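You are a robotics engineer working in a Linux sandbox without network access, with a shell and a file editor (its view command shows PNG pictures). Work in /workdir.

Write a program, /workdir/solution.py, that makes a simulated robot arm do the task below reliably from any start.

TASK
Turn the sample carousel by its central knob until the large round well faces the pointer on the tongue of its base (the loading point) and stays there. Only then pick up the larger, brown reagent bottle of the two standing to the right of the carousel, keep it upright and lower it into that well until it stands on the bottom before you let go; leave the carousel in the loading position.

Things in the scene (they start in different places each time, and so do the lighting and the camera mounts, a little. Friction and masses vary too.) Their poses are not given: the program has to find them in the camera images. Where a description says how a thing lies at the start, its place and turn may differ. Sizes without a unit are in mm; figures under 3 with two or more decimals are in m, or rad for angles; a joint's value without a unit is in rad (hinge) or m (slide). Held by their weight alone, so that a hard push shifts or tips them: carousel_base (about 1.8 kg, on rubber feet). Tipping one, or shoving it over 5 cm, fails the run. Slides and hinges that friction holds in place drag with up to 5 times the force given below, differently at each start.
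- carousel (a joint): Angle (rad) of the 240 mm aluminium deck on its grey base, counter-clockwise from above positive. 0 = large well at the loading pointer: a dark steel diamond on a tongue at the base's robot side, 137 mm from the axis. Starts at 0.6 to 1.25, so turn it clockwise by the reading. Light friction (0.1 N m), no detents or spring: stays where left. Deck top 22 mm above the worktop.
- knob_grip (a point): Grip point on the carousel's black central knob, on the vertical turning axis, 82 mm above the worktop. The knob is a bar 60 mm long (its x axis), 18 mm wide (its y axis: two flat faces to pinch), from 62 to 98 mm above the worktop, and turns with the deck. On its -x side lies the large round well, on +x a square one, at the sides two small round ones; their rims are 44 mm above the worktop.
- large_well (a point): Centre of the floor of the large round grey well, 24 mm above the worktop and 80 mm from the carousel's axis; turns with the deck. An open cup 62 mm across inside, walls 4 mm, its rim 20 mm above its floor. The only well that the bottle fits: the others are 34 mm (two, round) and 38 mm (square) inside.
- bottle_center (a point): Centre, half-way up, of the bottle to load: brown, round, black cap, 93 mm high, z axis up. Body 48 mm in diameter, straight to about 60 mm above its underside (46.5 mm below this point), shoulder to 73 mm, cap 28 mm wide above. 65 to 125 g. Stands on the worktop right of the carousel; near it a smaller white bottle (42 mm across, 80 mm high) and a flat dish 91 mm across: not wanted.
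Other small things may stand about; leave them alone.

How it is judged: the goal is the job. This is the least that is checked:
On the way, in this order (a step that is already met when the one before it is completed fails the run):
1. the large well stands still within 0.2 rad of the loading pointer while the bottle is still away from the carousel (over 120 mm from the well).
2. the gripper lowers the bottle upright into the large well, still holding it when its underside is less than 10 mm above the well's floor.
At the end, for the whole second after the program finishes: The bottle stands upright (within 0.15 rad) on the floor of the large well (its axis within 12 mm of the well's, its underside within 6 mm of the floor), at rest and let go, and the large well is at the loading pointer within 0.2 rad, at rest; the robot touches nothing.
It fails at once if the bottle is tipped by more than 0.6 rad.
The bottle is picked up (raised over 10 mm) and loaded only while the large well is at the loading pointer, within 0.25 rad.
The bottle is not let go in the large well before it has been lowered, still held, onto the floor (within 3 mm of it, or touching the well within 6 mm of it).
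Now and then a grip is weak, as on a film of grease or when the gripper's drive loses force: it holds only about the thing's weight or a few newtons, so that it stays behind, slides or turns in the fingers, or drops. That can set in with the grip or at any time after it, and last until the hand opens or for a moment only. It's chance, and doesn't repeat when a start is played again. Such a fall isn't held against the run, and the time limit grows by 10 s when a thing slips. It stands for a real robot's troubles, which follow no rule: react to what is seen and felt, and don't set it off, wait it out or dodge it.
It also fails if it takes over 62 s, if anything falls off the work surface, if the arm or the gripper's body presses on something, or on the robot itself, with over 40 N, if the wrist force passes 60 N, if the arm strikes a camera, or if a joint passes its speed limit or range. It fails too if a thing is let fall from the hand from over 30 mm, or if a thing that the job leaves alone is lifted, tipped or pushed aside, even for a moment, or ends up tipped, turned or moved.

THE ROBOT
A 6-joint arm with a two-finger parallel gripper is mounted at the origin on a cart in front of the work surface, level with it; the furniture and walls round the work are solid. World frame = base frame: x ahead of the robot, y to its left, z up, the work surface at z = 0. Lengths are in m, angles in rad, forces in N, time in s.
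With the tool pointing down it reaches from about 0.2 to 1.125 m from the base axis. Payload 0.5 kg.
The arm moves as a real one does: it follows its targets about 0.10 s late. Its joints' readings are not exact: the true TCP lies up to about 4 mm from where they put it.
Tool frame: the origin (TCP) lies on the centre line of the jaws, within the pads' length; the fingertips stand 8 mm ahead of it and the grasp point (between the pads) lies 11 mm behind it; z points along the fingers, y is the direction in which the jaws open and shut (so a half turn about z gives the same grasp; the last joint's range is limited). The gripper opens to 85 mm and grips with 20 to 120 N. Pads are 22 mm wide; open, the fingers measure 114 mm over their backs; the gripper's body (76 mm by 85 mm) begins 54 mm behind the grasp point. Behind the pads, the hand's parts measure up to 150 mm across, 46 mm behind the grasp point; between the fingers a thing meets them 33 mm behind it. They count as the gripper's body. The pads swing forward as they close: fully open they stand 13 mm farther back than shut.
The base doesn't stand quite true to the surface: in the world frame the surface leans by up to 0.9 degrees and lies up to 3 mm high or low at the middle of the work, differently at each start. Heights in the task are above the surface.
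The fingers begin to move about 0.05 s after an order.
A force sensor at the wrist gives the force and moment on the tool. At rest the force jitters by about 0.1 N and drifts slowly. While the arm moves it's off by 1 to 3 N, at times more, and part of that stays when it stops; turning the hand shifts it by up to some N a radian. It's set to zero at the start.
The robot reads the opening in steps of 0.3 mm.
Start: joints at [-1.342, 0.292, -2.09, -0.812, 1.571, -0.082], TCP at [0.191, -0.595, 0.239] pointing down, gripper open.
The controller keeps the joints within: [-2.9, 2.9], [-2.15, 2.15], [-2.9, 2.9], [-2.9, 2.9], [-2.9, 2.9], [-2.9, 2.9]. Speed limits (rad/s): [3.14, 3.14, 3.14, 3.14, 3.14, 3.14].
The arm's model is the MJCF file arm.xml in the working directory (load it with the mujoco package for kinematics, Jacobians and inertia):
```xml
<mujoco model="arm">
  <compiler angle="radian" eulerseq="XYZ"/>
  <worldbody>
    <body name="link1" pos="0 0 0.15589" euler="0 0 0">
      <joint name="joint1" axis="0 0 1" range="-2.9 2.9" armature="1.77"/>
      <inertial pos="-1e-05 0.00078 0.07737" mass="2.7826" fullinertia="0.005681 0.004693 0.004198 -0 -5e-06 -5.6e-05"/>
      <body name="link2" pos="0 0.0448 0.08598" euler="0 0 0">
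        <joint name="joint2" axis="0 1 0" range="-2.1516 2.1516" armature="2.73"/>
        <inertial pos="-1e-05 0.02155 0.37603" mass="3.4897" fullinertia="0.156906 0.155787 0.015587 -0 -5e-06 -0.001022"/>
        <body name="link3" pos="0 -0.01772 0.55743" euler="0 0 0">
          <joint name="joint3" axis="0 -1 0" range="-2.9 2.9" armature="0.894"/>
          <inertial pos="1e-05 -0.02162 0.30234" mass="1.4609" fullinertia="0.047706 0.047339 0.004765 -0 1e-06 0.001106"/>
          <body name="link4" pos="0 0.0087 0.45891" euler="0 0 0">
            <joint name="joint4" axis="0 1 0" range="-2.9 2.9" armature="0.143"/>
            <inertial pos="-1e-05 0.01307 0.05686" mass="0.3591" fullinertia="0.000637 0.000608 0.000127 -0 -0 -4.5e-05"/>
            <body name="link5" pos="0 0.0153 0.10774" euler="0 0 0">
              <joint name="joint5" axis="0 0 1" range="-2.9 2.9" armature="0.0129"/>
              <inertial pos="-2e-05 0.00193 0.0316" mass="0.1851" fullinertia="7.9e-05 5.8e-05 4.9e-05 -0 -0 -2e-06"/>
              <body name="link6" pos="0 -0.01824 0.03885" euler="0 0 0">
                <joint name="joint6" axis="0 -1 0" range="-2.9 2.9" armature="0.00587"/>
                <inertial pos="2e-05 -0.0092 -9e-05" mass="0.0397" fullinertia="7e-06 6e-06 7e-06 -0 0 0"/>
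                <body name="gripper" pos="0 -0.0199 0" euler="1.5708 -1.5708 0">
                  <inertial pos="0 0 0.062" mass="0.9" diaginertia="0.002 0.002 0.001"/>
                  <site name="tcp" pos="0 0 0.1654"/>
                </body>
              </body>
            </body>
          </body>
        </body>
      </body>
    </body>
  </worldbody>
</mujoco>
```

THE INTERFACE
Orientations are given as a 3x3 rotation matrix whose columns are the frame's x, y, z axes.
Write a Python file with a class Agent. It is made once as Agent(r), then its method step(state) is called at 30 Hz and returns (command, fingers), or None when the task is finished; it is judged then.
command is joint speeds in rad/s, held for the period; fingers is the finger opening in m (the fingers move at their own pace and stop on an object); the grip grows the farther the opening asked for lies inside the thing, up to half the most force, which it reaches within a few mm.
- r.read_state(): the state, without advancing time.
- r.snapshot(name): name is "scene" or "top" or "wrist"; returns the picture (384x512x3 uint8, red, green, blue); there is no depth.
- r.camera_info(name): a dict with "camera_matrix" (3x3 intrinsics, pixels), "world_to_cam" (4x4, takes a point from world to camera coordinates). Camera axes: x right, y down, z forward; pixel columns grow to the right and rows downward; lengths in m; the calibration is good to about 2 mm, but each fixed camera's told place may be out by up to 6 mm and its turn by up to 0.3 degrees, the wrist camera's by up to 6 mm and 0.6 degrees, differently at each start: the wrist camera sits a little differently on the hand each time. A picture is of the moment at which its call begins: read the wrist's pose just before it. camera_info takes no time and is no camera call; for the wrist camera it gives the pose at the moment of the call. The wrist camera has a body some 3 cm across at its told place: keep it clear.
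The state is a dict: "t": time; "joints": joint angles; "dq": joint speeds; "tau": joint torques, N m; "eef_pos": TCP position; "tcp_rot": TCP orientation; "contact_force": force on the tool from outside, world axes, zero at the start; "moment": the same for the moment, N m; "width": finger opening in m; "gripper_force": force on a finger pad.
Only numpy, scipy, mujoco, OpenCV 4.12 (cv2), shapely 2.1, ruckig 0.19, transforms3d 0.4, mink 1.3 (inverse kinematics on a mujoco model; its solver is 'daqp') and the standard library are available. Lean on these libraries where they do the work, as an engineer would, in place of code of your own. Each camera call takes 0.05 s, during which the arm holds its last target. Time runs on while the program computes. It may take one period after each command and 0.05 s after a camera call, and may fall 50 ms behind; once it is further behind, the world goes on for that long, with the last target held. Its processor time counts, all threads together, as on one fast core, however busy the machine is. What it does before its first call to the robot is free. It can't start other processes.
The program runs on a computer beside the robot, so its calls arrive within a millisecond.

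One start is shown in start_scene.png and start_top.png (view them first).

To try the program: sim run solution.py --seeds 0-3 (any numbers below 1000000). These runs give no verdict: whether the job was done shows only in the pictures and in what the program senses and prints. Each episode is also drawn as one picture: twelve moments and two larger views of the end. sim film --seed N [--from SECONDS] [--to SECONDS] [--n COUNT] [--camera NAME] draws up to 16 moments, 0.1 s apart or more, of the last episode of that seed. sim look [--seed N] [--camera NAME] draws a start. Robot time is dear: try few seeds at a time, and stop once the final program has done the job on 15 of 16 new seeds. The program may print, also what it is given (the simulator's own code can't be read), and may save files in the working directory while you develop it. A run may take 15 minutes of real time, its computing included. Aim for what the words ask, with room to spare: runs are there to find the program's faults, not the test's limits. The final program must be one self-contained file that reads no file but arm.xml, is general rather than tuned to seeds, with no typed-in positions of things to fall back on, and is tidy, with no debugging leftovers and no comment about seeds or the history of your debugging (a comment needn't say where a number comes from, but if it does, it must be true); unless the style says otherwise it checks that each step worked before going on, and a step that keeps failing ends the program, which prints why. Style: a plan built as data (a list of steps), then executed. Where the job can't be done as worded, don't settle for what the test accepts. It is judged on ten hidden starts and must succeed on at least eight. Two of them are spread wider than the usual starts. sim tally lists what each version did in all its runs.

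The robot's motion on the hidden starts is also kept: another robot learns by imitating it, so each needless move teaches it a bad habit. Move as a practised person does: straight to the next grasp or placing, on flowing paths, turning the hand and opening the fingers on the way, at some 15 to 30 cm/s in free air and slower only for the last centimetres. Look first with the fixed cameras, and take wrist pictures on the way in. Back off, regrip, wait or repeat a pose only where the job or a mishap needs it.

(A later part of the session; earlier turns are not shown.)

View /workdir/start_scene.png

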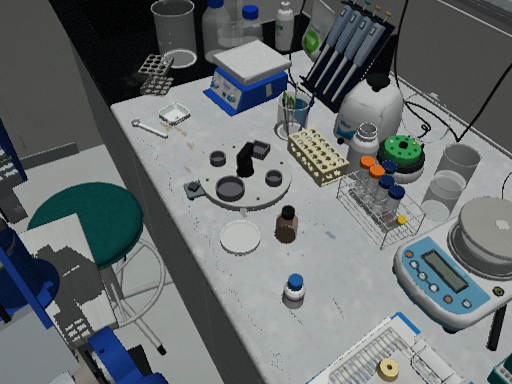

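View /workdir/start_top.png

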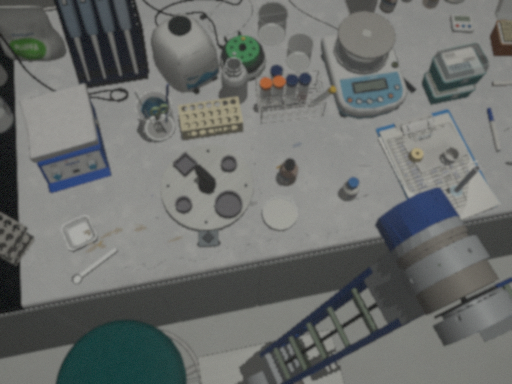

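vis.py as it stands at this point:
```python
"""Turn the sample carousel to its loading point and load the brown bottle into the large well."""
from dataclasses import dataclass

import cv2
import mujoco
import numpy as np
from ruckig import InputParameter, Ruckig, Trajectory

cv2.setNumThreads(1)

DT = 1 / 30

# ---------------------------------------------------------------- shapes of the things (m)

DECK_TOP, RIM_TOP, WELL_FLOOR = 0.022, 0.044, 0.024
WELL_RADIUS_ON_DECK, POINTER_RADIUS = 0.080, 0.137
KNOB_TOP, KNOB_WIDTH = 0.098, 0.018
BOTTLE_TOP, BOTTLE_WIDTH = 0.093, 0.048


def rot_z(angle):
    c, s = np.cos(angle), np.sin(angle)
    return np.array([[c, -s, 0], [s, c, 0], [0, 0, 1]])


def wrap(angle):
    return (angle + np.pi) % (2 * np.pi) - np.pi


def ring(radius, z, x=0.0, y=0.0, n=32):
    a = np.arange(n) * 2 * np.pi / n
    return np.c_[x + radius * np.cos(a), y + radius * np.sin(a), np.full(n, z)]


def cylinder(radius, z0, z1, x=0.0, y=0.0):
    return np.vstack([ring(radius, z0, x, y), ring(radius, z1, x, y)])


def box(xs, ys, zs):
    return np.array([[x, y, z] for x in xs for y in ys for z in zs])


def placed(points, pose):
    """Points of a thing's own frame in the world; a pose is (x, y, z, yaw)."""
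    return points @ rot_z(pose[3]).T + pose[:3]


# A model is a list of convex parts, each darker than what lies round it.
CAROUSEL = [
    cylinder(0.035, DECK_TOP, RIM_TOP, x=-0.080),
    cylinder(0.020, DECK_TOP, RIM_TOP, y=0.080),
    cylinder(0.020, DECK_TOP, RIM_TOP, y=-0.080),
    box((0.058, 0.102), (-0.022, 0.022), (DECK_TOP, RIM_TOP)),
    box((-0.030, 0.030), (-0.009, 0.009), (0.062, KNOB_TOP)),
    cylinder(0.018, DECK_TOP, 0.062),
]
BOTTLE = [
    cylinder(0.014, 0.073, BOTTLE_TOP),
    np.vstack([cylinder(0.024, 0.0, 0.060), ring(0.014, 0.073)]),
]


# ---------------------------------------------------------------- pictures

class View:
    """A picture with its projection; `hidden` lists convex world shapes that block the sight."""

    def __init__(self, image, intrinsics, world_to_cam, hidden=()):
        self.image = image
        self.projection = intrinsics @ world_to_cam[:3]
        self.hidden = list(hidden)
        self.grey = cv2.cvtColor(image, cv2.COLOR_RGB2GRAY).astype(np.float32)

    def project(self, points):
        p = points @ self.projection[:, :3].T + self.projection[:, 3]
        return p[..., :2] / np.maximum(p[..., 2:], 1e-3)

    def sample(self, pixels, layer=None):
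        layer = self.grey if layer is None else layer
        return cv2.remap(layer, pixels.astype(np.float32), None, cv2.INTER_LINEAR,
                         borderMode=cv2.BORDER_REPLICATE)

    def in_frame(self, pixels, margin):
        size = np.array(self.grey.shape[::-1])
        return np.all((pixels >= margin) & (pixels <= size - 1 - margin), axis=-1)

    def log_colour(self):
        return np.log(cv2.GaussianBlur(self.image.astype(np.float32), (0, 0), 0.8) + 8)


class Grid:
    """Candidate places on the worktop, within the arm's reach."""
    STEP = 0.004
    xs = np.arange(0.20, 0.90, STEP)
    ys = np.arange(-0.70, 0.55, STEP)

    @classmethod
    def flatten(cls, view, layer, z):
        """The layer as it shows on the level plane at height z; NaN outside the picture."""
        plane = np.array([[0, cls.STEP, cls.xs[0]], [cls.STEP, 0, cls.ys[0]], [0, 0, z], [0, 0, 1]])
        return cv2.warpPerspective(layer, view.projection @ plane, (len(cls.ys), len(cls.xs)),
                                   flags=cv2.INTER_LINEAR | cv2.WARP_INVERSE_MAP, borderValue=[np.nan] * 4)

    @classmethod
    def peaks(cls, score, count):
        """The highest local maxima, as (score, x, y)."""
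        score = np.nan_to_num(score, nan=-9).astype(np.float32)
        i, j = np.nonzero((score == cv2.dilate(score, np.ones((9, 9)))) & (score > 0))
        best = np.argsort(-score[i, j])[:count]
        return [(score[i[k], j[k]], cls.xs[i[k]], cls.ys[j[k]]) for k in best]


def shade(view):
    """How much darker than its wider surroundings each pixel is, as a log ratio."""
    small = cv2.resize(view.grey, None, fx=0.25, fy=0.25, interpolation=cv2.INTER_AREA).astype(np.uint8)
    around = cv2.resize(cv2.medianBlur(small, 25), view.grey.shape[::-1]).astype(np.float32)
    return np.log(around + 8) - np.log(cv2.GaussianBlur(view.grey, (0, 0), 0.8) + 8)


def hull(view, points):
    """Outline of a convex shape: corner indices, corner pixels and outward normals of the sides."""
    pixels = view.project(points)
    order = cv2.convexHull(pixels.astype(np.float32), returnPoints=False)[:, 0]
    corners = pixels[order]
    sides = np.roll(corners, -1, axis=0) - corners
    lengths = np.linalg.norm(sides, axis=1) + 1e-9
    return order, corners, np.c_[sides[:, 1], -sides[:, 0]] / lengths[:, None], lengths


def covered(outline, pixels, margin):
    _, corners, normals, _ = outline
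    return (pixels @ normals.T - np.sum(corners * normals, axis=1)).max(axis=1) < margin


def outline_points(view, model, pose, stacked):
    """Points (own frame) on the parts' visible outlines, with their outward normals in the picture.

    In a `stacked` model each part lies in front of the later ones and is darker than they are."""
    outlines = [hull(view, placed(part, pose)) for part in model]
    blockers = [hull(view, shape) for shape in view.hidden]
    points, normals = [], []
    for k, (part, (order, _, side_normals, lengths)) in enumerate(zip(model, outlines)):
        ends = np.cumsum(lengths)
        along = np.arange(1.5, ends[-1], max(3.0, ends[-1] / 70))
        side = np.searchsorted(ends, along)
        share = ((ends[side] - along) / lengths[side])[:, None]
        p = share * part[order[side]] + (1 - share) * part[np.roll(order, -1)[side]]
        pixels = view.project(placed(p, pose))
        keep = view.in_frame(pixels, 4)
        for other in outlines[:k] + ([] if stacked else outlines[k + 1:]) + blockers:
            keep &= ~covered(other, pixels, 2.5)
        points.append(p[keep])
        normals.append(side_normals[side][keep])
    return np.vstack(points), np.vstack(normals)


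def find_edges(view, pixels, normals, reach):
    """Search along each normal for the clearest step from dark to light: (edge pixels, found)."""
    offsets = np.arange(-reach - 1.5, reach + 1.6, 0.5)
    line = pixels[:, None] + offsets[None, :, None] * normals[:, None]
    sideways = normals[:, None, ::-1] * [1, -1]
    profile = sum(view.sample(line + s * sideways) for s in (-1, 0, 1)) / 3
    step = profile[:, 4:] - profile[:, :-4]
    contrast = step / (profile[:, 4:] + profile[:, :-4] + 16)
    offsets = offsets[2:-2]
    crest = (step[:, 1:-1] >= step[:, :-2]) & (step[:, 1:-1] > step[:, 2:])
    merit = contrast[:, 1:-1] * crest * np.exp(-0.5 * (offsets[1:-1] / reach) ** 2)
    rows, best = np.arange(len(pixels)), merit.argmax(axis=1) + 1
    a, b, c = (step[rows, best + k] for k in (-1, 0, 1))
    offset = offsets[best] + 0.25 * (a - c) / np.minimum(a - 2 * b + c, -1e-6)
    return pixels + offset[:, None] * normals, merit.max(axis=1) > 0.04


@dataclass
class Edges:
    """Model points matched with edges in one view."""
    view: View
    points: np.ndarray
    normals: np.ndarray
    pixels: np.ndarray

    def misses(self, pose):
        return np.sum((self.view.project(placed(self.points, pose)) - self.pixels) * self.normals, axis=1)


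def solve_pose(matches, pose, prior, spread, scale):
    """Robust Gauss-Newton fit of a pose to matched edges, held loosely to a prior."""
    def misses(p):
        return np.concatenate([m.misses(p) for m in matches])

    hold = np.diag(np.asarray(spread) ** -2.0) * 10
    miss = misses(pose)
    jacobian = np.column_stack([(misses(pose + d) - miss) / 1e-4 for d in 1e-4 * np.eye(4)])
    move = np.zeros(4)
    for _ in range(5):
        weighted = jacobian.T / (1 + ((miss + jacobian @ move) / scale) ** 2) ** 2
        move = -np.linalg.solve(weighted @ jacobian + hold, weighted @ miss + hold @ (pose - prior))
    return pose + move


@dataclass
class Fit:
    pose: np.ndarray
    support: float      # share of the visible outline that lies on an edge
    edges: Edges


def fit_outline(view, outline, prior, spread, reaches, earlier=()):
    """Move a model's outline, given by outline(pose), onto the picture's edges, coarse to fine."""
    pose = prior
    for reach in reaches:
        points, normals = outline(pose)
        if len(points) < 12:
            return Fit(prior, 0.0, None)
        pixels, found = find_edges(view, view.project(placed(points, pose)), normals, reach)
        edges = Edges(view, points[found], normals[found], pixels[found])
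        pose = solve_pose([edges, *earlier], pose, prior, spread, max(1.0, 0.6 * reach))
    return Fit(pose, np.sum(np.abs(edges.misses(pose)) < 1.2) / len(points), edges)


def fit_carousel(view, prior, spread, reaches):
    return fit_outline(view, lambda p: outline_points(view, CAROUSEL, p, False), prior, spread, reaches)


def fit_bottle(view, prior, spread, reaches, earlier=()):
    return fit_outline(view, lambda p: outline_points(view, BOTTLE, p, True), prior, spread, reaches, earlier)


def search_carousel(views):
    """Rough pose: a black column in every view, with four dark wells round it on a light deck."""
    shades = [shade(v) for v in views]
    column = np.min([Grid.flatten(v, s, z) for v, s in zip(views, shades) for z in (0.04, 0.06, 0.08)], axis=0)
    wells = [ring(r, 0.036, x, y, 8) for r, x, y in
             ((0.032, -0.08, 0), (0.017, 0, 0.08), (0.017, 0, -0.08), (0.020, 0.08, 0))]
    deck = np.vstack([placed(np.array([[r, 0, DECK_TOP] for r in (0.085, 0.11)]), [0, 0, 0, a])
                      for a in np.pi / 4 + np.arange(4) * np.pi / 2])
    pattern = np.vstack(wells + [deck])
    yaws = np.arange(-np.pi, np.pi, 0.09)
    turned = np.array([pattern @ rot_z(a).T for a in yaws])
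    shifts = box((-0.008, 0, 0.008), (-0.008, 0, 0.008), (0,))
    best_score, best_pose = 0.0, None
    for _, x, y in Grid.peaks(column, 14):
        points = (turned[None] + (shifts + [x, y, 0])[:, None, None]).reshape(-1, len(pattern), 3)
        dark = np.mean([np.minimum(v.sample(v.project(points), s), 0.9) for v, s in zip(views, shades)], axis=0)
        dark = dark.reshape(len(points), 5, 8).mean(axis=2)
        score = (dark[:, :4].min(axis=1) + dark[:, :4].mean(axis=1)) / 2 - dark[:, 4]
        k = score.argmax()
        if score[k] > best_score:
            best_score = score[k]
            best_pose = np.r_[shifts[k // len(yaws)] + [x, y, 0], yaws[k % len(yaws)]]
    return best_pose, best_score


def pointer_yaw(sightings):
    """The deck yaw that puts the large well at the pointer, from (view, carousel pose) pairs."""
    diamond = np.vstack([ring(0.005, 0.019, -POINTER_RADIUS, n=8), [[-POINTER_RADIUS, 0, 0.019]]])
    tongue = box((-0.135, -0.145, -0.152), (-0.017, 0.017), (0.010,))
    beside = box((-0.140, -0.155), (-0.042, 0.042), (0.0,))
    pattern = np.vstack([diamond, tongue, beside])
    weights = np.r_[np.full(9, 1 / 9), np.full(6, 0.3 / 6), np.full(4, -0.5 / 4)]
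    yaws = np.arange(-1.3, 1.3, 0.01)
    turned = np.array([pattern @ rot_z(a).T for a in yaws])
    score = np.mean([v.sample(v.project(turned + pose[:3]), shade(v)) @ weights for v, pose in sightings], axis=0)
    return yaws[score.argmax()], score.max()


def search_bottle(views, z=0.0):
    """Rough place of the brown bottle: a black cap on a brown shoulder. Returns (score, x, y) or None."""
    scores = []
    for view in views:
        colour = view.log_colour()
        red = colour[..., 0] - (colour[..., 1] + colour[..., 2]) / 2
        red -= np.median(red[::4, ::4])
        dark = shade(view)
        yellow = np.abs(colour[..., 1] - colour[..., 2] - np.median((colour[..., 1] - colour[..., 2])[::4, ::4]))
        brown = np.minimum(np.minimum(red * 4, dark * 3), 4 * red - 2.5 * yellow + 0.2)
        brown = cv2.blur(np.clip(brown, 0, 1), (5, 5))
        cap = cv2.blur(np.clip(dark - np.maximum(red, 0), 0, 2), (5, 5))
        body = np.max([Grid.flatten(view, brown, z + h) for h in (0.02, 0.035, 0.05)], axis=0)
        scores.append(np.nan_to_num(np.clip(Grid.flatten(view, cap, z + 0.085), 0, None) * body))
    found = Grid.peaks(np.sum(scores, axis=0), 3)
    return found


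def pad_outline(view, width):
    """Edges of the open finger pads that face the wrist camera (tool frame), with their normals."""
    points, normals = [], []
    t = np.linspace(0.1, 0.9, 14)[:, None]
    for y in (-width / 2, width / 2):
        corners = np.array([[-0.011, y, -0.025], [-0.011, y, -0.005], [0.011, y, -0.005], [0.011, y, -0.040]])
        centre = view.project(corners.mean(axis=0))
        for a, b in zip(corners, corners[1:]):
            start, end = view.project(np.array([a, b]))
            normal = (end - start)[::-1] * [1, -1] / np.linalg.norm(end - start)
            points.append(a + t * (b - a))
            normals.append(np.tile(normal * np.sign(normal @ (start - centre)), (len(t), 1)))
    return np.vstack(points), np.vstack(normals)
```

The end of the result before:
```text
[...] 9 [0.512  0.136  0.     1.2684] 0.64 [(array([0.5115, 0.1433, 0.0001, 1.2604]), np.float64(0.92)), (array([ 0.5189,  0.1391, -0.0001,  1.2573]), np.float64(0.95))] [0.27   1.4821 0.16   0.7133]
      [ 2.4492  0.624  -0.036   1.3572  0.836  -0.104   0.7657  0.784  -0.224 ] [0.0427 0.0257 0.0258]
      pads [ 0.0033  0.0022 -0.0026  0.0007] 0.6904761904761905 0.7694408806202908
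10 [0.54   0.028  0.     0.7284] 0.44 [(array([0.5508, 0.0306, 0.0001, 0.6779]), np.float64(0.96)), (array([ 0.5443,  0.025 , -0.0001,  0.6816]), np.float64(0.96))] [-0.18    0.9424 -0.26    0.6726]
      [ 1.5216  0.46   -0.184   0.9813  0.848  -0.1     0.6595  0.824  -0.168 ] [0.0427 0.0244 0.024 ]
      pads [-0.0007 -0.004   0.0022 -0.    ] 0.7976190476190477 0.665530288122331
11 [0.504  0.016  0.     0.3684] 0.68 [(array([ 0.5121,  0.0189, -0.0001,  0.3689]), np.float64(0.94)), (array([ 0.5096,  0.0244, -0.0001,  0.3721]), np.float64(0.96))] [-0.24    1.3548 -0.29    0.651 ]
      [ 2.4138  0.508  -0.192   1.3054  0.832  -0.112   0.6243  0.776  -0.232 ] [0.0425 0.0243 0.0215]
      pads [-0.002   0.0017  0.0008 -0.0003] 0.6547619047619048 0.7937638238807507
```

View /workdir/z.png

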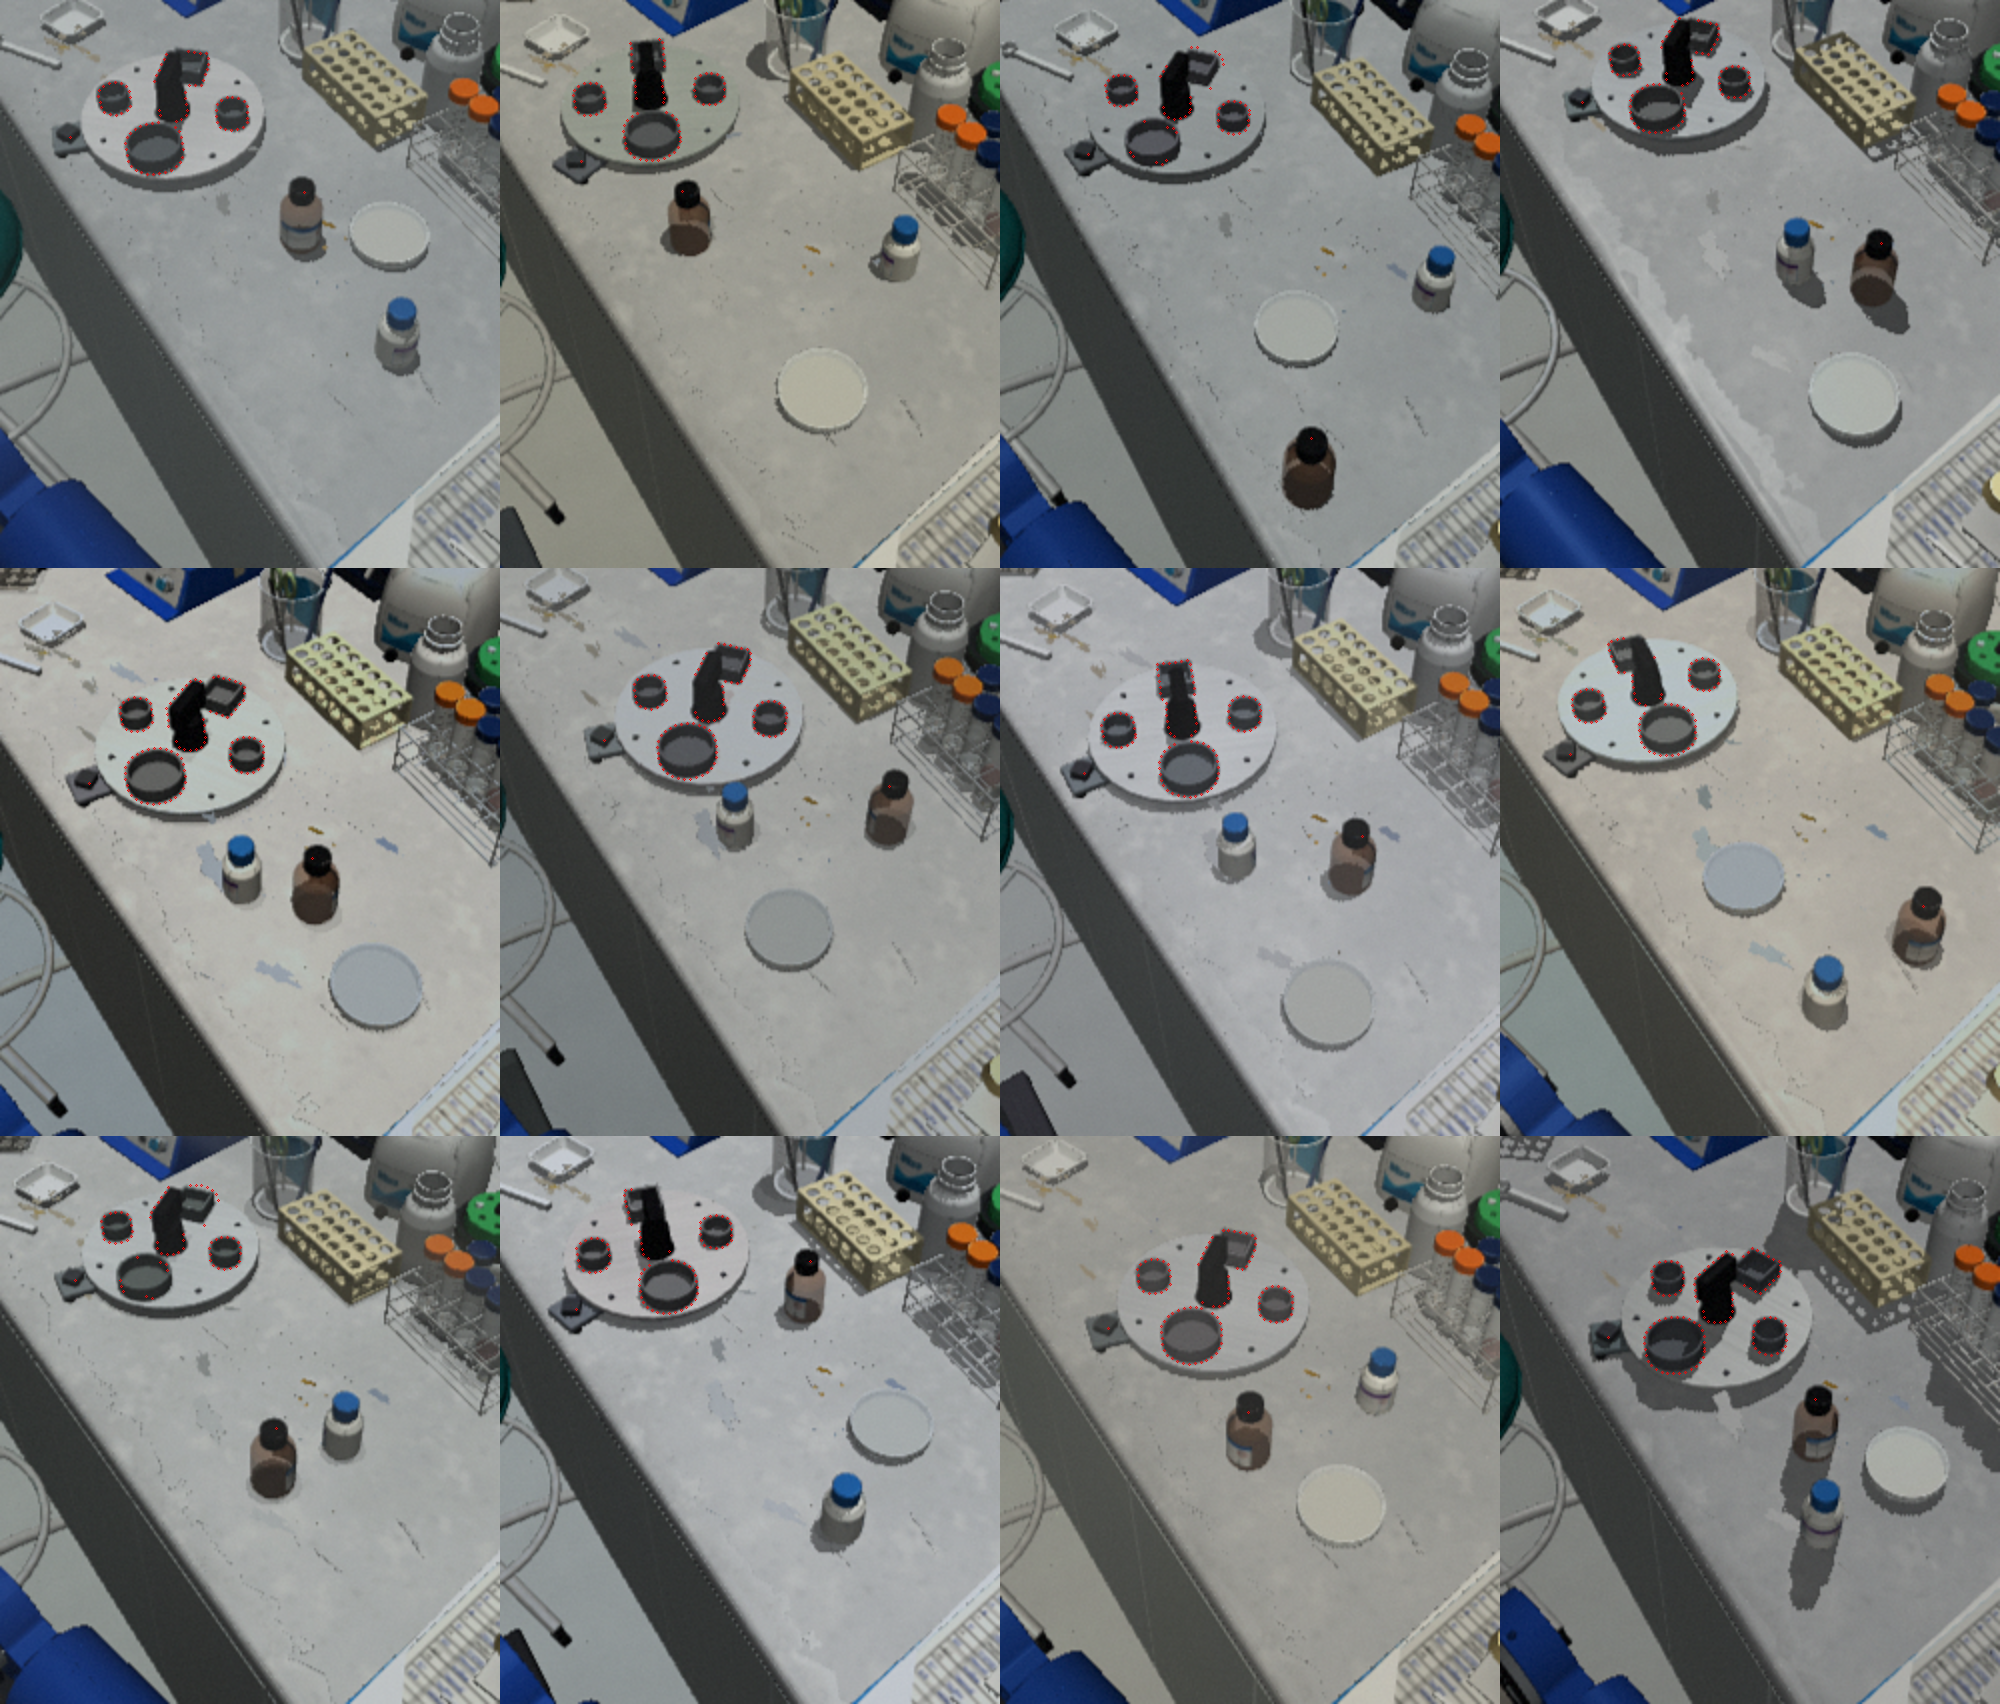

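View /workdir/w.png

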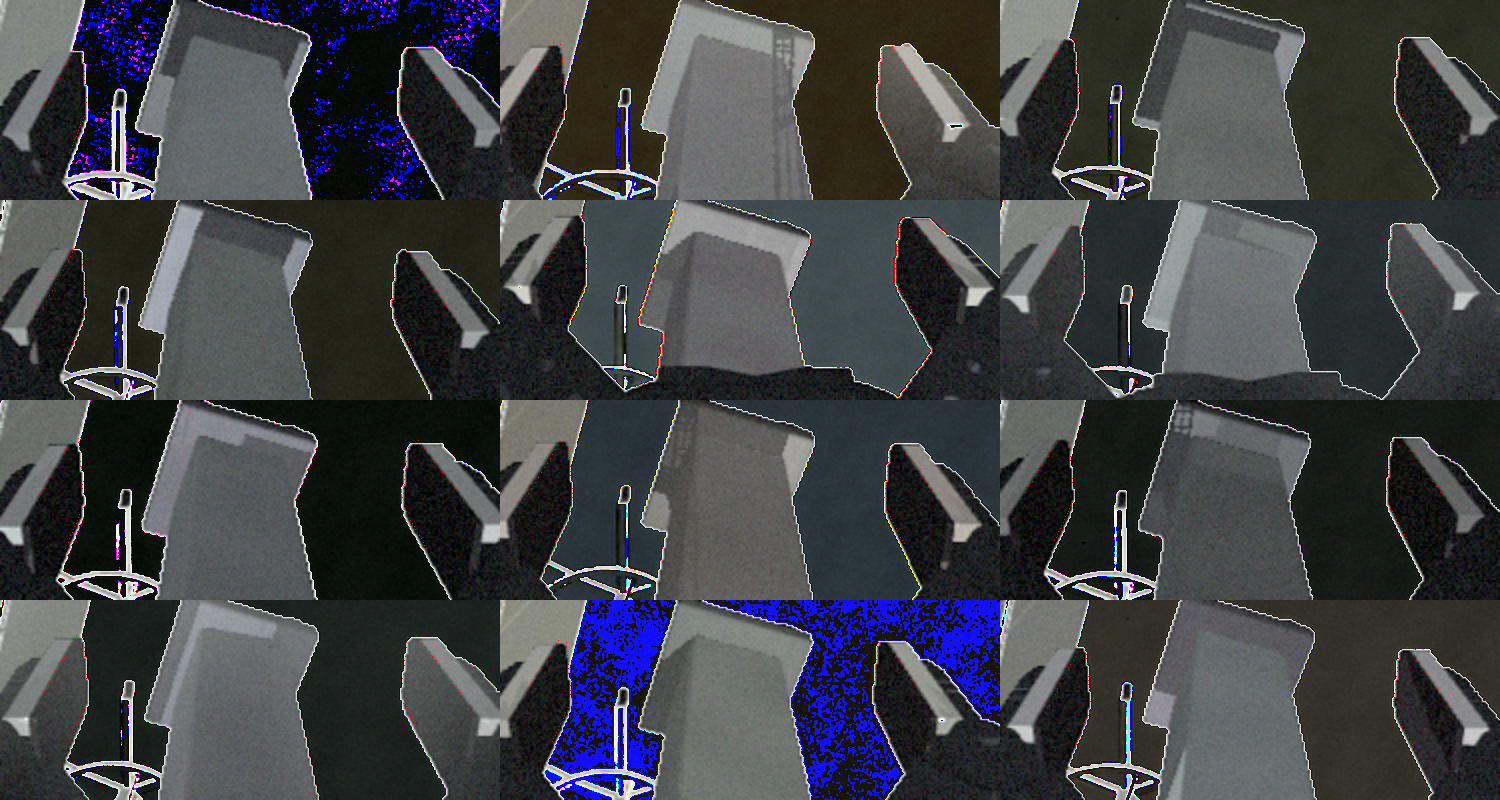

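```bash
cd /workdir; python - <<'E'
s=open('vis.py').read()
s=s.replace("""import mujoco
import numpy as np
from ruckig import InputParameter, Ruckig, Trajectory
""","""import mink
import mujoco
import numpy as np
from ruckig import ControlInterface, InputParameter, Ruckig, Trajectory
from shapely import LineString, Point
""").replace("import cv2\n","import cv2\n",1)
s=s.replace("yaws = np.arange(-np.pi, np.pi, 0.09)","yaws = np.arange(-0.7, 2.3, 0.07)      # the large well is at the robot's side or right of it")
s=s.replace("""    found = Grid.peaks(np.sum(scores, axis=0), 3)
    return found
""","""    return Grid.peaks(np.sum(scores, axis=0), 3)


def search_blue_caps(view):
    \"\"\"Places where the blue-capped white bottle may stand.\"\"\"
    colour = view.log_colour()
    blue = np.clip(Grid.flatten(view, colour[..., 2] - colour[..., 0], 0.073), 0, 1)
    blob = cv2.blur(np.nan_to_num(blue), (5, 5)) - cv2.blur(np.nan_to_num(blue), (21, 21))
    return [np.array([x, y]) for score, x, y in Grid.peaks(blob, 20) if score > 0.35]
""")
open('vis.py','w').write(s)
E
cat > ctl.py <<'E'


def hand_shapes(width):
    """Convex shapes (tool frame) that hold the hand, as far as it blocks the wrist camera."""
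    shapes = [cylinder(0.042, -0.100, -0.062)]
    tip = 0.010 - 0.013 * (width / 0.085) ** 2
    for side in (-1, 1):
        inner, outer = side * (width / 2 - 0.001), side * (width / 2 + 0.016)
        shapes.append(box((-0.013, 0.013), (inner, outer), (tip - 0.045, tip)))
        shapes.append(np.vstack([box((-0.020, 0.020), (inner, outer + side * 0.012), (tip - 0.038,)),
                                 box((-0.020, 0.020), (side * 0.008, side * 0.075), (-0.085,))]))
    return shapes


# ---------------------------------------------------------------- motion

def tool_pose(state):
    """The TCP's place and the heading of the tool's x axis."""
    return np.r_[state["eef_pos"], np.arctan2(state["tcp_rot"][1, 0], state["tcp_rot"][0, 0])]


class Stroke:
    """A straight, jerk-limited move along `direction`, which may overlap with other strokes."""

    def __init__(self, direction, limits, braking=False):
        request = InputParameter(1)
        request.max_velocity, request.max_acceleration, request.max_jerk = ([v] for v in limits)
        if braking:
            request.control_interface = ControlInterface.Velocity
            request.current_velocity = [1.0]
        else:
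            request.target_position = [1.0]
        self.profile = Trajectory(1)
        Ruckig(1).calculate(request, self.profile)
        self.direction = direction
        self.time = 0.0
        self.total = self.at(self.profile.duration)

    def at(self, time):
        return self.direction * self.profile.at_time(min(time, self.profile.duration))[0][0]

    def time_left(self):
        return self.profile.duration - self.time


class Arm:
    """Leads the downward-pointing tool along the sum of its strokes, so that corners are rounded."""
    ACCELERATION, JERK = 0.8, 6.0
    TURN_LEVER = 0.2        # m of travel that count as much as one radian of turning
    JOINT_SPEED = 2.2

    def __init__(self):
        self.configuration = mink.Configuration(mujoco.MjModel.from_xml_path("arm.xml"))
        self.task = mink.FrameTask("tcp", "site", position_cost=1.0, orientation_cost=1.0)
        self.strokes = []
        self.pose = self.goal = self.velocity = None

    def start(self, state):
        self.configuration.update(state["joints"])
        self.stop_at(tool_pose(state))

    def go(self, goal, speed):
        """Add a stroke, starting now, that takes the end of the motion to `goal`."""
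        change = np.asarray(goal, float) - self.goal
        length = max(np.linalg.norm(change[:3]), self.TURN_LEVER * abs(change[3]))
        if length > 1e-5:
            self.strokes.append(Stroke(change, np.array([speed, self.ACCELERATION, self.JERK]) / length))
            self.goal = self.goal + change

    def go_level(self, x, y, yaw, speed):
        self.go([x, y, self.goal[2], yaw], speed)

    def go_height(self, z, speed):
        self.go([*self.goal[:2], z, self.goal[3]], speed)

    def brake(self):
        self.strokes = [Stroke(self.velocity, (2.0, 5.0, 50.0), braking=True)]
        self.goal = self.pose + self.strokes[0].total

    def stop_at(self, pose):
        self.strokes = []
        self.pose, self.goal, self.velocity = np.array(pose), np.array(pose), np.zeros(4)

    def time_left(self):
        return max((s.time_left() for s in self.strokes), default=0.0)

    def way_left(self):
        return np.linalg.norm((self.goal - self.pose)[:2])

    def advance(self):
        """Go on by one period and return the joint speeds for it."""
        for stroke in self.strokes:
            stroke.time += DT
        self.strokes = [s for s in self.strokes if s.time_left() > 0]
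        pose = self.goal - sum((s.total - s.at(s.time) for s in self.strokes), np.zeros(4))
        self.pose, self.velocity = pose, (pose - self.pose) / DT
        rotation = mink.SO3.from_matrix(rot_z(pose[3]) @ np.diag([1.0, -1.0, -1.0]))
        self.task.set_target(mink.SE3.from_rotation_and_translation(rotation, pose[:3]))
        before = self.configuration.q
        for _ in range(2):
            self.configuration.integrate_inplace(
                mink.solve_ik(self.configuration, [self.task], DT, "daqp", damping=1e-8), DT)
        speeds = (self.configuration.q - before) / DT
        speeds /= max(1.0, np.abs(speeds).max() / self.JOINT_SPEED)
        self.configuration.update(before + speeds * DT)
        return speeds


# ---------------------------------------------------------------- the job

FAST, CARRY, NEAR, CREEP = 0.30, 0.22, 0.12, 0.012      # speeds, m/s
KNOB_GRIP = 0.077       # TCP over the worktop: the fingertips stay above the knob's stem
BOTTLE_GRIP = 0.053     # TCP over the bottle's underside: pads on the body, cap short of the palm
TRAVEL = 0.155          # TCP over the worktop: the fingers clear the knob and the bottles
OPEN_FOR_KNOB, OPEN_FOR_BOTTLE = 0.046, 0.074
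AT_POINTER = 0.06       # rad


class StepFailed(Exception):
    pass


@dataclass
class Step:
    name: str           # the Agent's method that carries the step out and checks it
    retry_from: str     # where to go on when it fails
    tries: int = 3


PLAN = [
    Step("survey", retry_from="survey"),
    Step("reach_knob", retry_from="reach_knob"),
    Step("grip_knob", retry_from="reach_knob"),
    Step("turn_deck", retry_from="reach_knob", tries=4),
    Step("leave_knob", retry_from="reach_knob"),
    Step("reach_bottle", retry_from="reach_bottle"),
    Step("grip_bottle", retry_from="reach_bottle"),
    Step("carry_bottle", retry_from="reach_bottle", tries=4),
    Step("lower_bottle", retry_from="reach_bottle"),
    Step("leave_bottle", retry_from="reach_bottle"),
]


class Agent:
    def __init__(self, r):
        self.robot = r
        self.arm = Arm()
        self.state = None
        self.fingers = 0.085
        self.camera_shift = np.zeros(3)     # tool frame: corrects the wrist camera's told place
        self.carousel = None                # pose of the deck; z is the worktop's height there
        self.loading_yaw = None             # the deck's yaw with the large well at the pointer
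        self.bottle = None                  # pose of the bottle's underside
        self.neighbours = []
        self.hang = None                    # the held bottle's underside, from the TCP (hand's heading)
        self.run = self.execute(PLAN)

    def step(self, state):
        if self.state is None:
            self.arm.start(state)
        self.state = state
        try:
            next(self.run)
        except StopIteration:
            return None
        return self.arm.advance(), self.fingers

    def execute(self, plan):
        names = [step.name for step in plan]
        failures = dict.fromkeys(names, 0)
        index = 0
        while index < len(plan):
            step = plan[index]
            try:
                yield from getattr(self, step.name)()
                index += 1
            except StepFailed as reason:
                failures[step.name] += 1
                print(f"{self.state['t']:.1f} s: {step.name} failed: {reason}")
                self.arm.brake()
                yield from self.settle()
                if failures[step.name] >= step.tries:
                    print(f"Giving up: {step.name} failed {step.tries} times.")
                    return
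                index = names.index(step.retry_from)
        print(f"{self.state['t']:.1f} s: the bottle stands in the large well, at the loading point.")

    # ---- waiting

    def until(self, done, check=lambda: None):
        while not done():
            yield
            check()

    def pause(self, seconds, check=lambda: None):
        end = self.state["t"] + seconds
        yield from self.until(lambda: self.state["t"] >= end, check)

    def settle(self, check=lambda: None):
        yield from self.until(lambda: not self.arm.strokes, check)
        yield from self.pause(0.12, check)

    def close_on(self, width):
        """Shut the fingers and check that they hold something of about that width."""
        self.fingers = 0.0
        end = self.state["t"] + 1.2
        yield from self.until(lambda: self.state["gripper_force"] > 35 or self.state["t"] > end)
        if abs(self.state["width"] - width) > 0.005:
            raise StepFailed(f"the fingers stopped at {1000 * self.state['width']:.0f} mm")

    def open_to(self, width, clear_of):
        self.fingers = width
        end = self.state["t"] + 1.0
        yield from self.until(lambda: self.state["width"] > clear_of + 0.008 or self.state["t"] > end)

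    # ---- looking

    def fixed_view(self, name):
        info = self.robot.camera_info(name)
        return View(self.robot.snapshot(name), info["camera_matrix"], info["world_to_cam"])

    def wrist_view(self):
        """A wrist picture, and the tool's pose at that moment."""
        state, info = self.robot.read_state(), self.robot.camera_info("wrist")
        image = self.robot.snapshot("wrist")
        shift = np.eye(4)
        shift[:3, 3] = state["tcp_rot"] @ self.camera_shift
        hand = [s @ state["tcp_rot"].T + state["eef_pos"] for s in hand_shapes(state["width"])]
        return View(image, info["camera_matrix"], info["world_to_cam"] @ shift, hand), tool_pose(state)

    def calibrate_wrist_camera(self):
        """Find where the camera really sits on the hand from where it sees the open finger pads."""
        state, info = self.robot.read_state(), self.robot.camera_info("wrist")
        tool = np.eye(4)
        tool[:3, :3], tool[:3, 3] = state["tcp_rot"], state["eef_pos"]
        view = View(self.robot.snapshot("wrist"), info["camera_matrix"], info["world_to_cam"] @ tool)
        pads = pad_outline(view, state["width"])
        fit = fit_outline(view, lambda _: pads, np.zeros(4), [0.01, 0.01, 0.01, 0.002], (16, 10, 5, 3, 2))
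        if fit.support < 0.45:
            raise StepFailed("the wrist camera doesn't show the finger pads")
        self.camera_shift = fit.pose[:3]

    def see_carousel(self, view, reaches):
        fit = fit_carousel(view, self.carousel, [0.02, 0.02, 0.01, 0.3], reaches)
        if fit.support > 0.55:
            self.carousel = fit.pose
        return fit.support > 0.55

    def well(self):
        return placed(np.array([-WELL_RADIUS_ON_DECK, 0, WELL_FLOOR]), self.carousel)

    def check_deck(self, tolerance):
        miss = wrap(self.carousel[3] - self.loading_yaw)
        if abs(miss) > tolerance:
            raise StepFailed(f"the large well is {miss:.2f} rad from the pointer")

    # ---- the steps

    def survey(self):
        self.calibrate_wrist_camera()
        views = [self.fixed_view("scene"), self.fixed_view("top")]
        rough, _ = search_carousel(views)
        fits = [] if rough is None else [fit_carousel(v, rough, [0.02, 0.02, 0.002, 0.2], (5, 3, 2)) for v in views]
        seen = [(v, f.pose) for v, f in zip(views, fits) if f.support > 0.6]
        if not seen:
            raise StepFailed("no carousel in the fixed cameras' pictures")
        self.carousel = np.mean([pose for _, pose in seen], axis=0)
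        self.loading_yaw, _ = pointer_yaw(seen)
        self.bottle = np.r_[search_bottle(views)[0][1:], 0, 0]
        self.neighbours = search_blue_caps(views[0])
        yield

    def reach_knob(self):
        arm = self.arm
        yield from self.open_to(OPEN_FOR_KNOB, KNOB_WIDTH)
        arm.go(self.carousel + [0, 0, TRAVEL + 0.015, 0], FAST)
        yield from self.until(lambda: arm.way_left() < 0.05)
        self.see_carousel(self.wrist_view()[0], (14, 8, 4, 2))
        arm.go_level(*self.carousel[[0, 1, 3]], NEAR)
        yield
        arm.go_height(self.carousel[2] + KNOB_GRIP, NEAR)
        yield from self.until(lambda: arm.pose[2] < self.carousel[2] + 0.135)
        if not self.see_carousel(self.wrist_view()[0], (8, 4, 2)):
            raise StepFailed("the wrist camera doesn't show the carousel")
        arm.go(self.carousel + [0, 0, KNOB_GRIP, 0], NEAR)
        yield from self.until(lambda: arm.time_left() < 0.1)

    def grip_knob(self):
        yield from self.close_on(KNOB_WIDTH)

    def turn_deck(self):
        arm = self.arm
        arm.go_level(*arm.goal[:2], self.loading_yaw, 0.22)
        yield from self.settle()
        self.carousel[3] = self.loading_yaw

    def leave_knob(self):
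        arm = self.arm
        yield from self.open_to(OPEN_FOR_BOTTLE, KNOB_WIDTH)
        arm.go_height(self.carousel[2] + TRAVEL, FAST)
        yield from self.until(lambda: arm.pose[2] > self.carousel[2] + 0.115)
        if not self.see_carousel(self.wrist_view()[0], (10, 5, 2)):
            raise StepFailed("the wrist camera doesn't show the carousel")
        self.check_deck(AT_POINTER)

    def reach_bottle(self):
        arm = self.arm
        yaw = self.loading_yaw
        arm.go_level(*self.bottle[:2], yaw, FAST)
        earlier = []
        for k, due in enumerate((lambda: arm.way_left() < 0.07, lambda: arm.way_left() < 0.01, lambda: arm.pose[2] < self.bottle[2] + 0.12)):
            yield from self.until(due)
            fit = fit_bottle(self.wrist_view()[0], self.bottle, [0.02, 0.02, 0.005, 0.01], (16, 9, 5, 2) if k == 0 else (6, 4, 2), earlier)
            if fit.support > 0.5:
                self.bottle = fit.pose
                earlier.append(fit.edges)
            if k == 0:
                arm.go_level(*self.bottle[:2], yaw, NEAR)
            else:
                arm.go([*self.bottle[:2], self.bottle[2] + BOTTLE_GRIP, yaw], NEAR)
            yield
        yield from self.until(lambda: arm.time_left() < 0.1)

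    def grip_bottle(self):
        yield from self.close_on(BOTTLE_WIDTH)
        self.hang = np.array([0, 0, -BOTTLE_GRIP])

    def carry_bottle(self):
        arm = self.arm
        height = self.carousel[2] + 0.105 + BOTTLE_GRIP
        arm.go_height(height, CARRY)
        yield from self.until(lambda: arm.pose[2] > height - 0.03)
        arm.go_level(*self.well()[:2], self.loading_yaw, CARRY)
        yield from self.until(lambda: arm.way_left() < 0.02)
        view, tool = self.wrist_view()

    def lower_bottle(self):
        arm = self.arm
        floor = self.well()[2] + BOTTLE_GRIP
        arm.go_height(floor + 0.004, NEAR)
        yield from self.until(lambda: arm.pose[2] < floor + 0.04)
        self.wrist_view()
        yield from self.until(lambda: arm.time_left() < 0.15)
        rest = self.state["contact_force"][2]
        arm.go_height(floor - 0.008, CREEP)
        yield from self.until(lambda: self.state["contact_force"][2] > rest + 4 or not arm.strokes)
        arm.stop_at([*arm.pose[:2], self.state["eef_pos"][2], arm.pose[3]])
        yield from self.pause(0.1)

    def leave_bottle(self):
        arm = self.arm
        yield from self.open_to(OPEN_FOR_BOTTLE, BOTTLE_WIDTH)
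        arm.go_height(self.carousel[2] + TRAVEL, FAST)
        yield from self.settle()
        self.wrist_view()
E
cat > devtail.py <<'E'


import pickle, time as _t
_Agent=Agent
_REC={'snaps':[],'log':[],'fits':[]}
_fo=fit_outline
def fit_outline(view,outline,prior,spread,reaches,earlier=()):
    f=_fo(view,outline,prior,spread,reaches,earlier)
    _REC['fits'].append(dict(snap=len(_REC['snaps'])-1,image=view.image,P=view.projection,hidden=view.hidden,prior=np.array(prior),pose=f.pose.copy(),support=f.support,pts=None if f.edges is None else f.edges.points,pix=None if f.edges is None else f.edges.pixels))
    return f
class _R:
    def __init__(s,r): s.r=r
    def __getattr__(s,n): return getattr(s.r,n)
    def snapshot(s,n):
        st=s.r.read_state();ci=s.r.camera_info(n);im=s.r.snapshot(n)
        _REC['snaps'].append((n,st,ci,im));return im
class Agent(_Agent):
    def __init__(s,r):
        super().__init__(_R(r)); s._done=False
    def _save(s):
        _REC['shift']=s.camera_shift;_REC['loading']=s.loading_yaw;_REC['nb']=s.neighbours
        fn='data/run_%d.pkl'%(_t.time()*1000);pickle.dump(_REC,open(fn,'wb'));print(fn)
    def step(s,st):
        t0=_t.process_time()
        try: o=super().step(st)
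        except Exception:
            s._save();raise
        g=s.run.gi_yieldfrom
        _REC['log'].append(dict(st=st,pose=s.arm.pose.copy(),q=s.arm.configuration.q,f=s.fingers,name=g.__name__ if g else '',cpu=_t.process_time()-t0))
        if o is None: s._save()
        return o
E
cat vis.py ctl.py > solution.py; cat solution.py devtail.py > dev.py; sim run dev.py --seeds 0-1; ls pics
```

```text
seed 0: ran (15.0 s, 0.07 s of it while the program computed)
  peaks (forces smoothed over 0.04 s; joint_speed as a share of its limit): {'wrist_N': 20.64, 'joint_speed': 0.36}
  printed:
    13.7 s: the bottle stands in the large well, at the loading point.
    data/run_1799224069359.pkl
seed 1: ran (15.14 s, 0.07 s of it while the program computed)
  peaks (forces smoothed over 0.04 s; joint_speed as a share of its limit): {'wrist_N': 15.71, 'joint_speed': 0.37}
  printed:
    3.8 s: reach_knob failed: the wrist camera doesn't show the carousel
    13.8 s: the bottle stands in the large well, at the loading point.
    data/run_1799224068359.pkl
seed 0 drawn, picture: /workdir/pics/film_14_0.png
seed 1 drawn, picture: /workdir/pics/film_14_1.png
2 run
film_14_0.png
film_14_1.png
```

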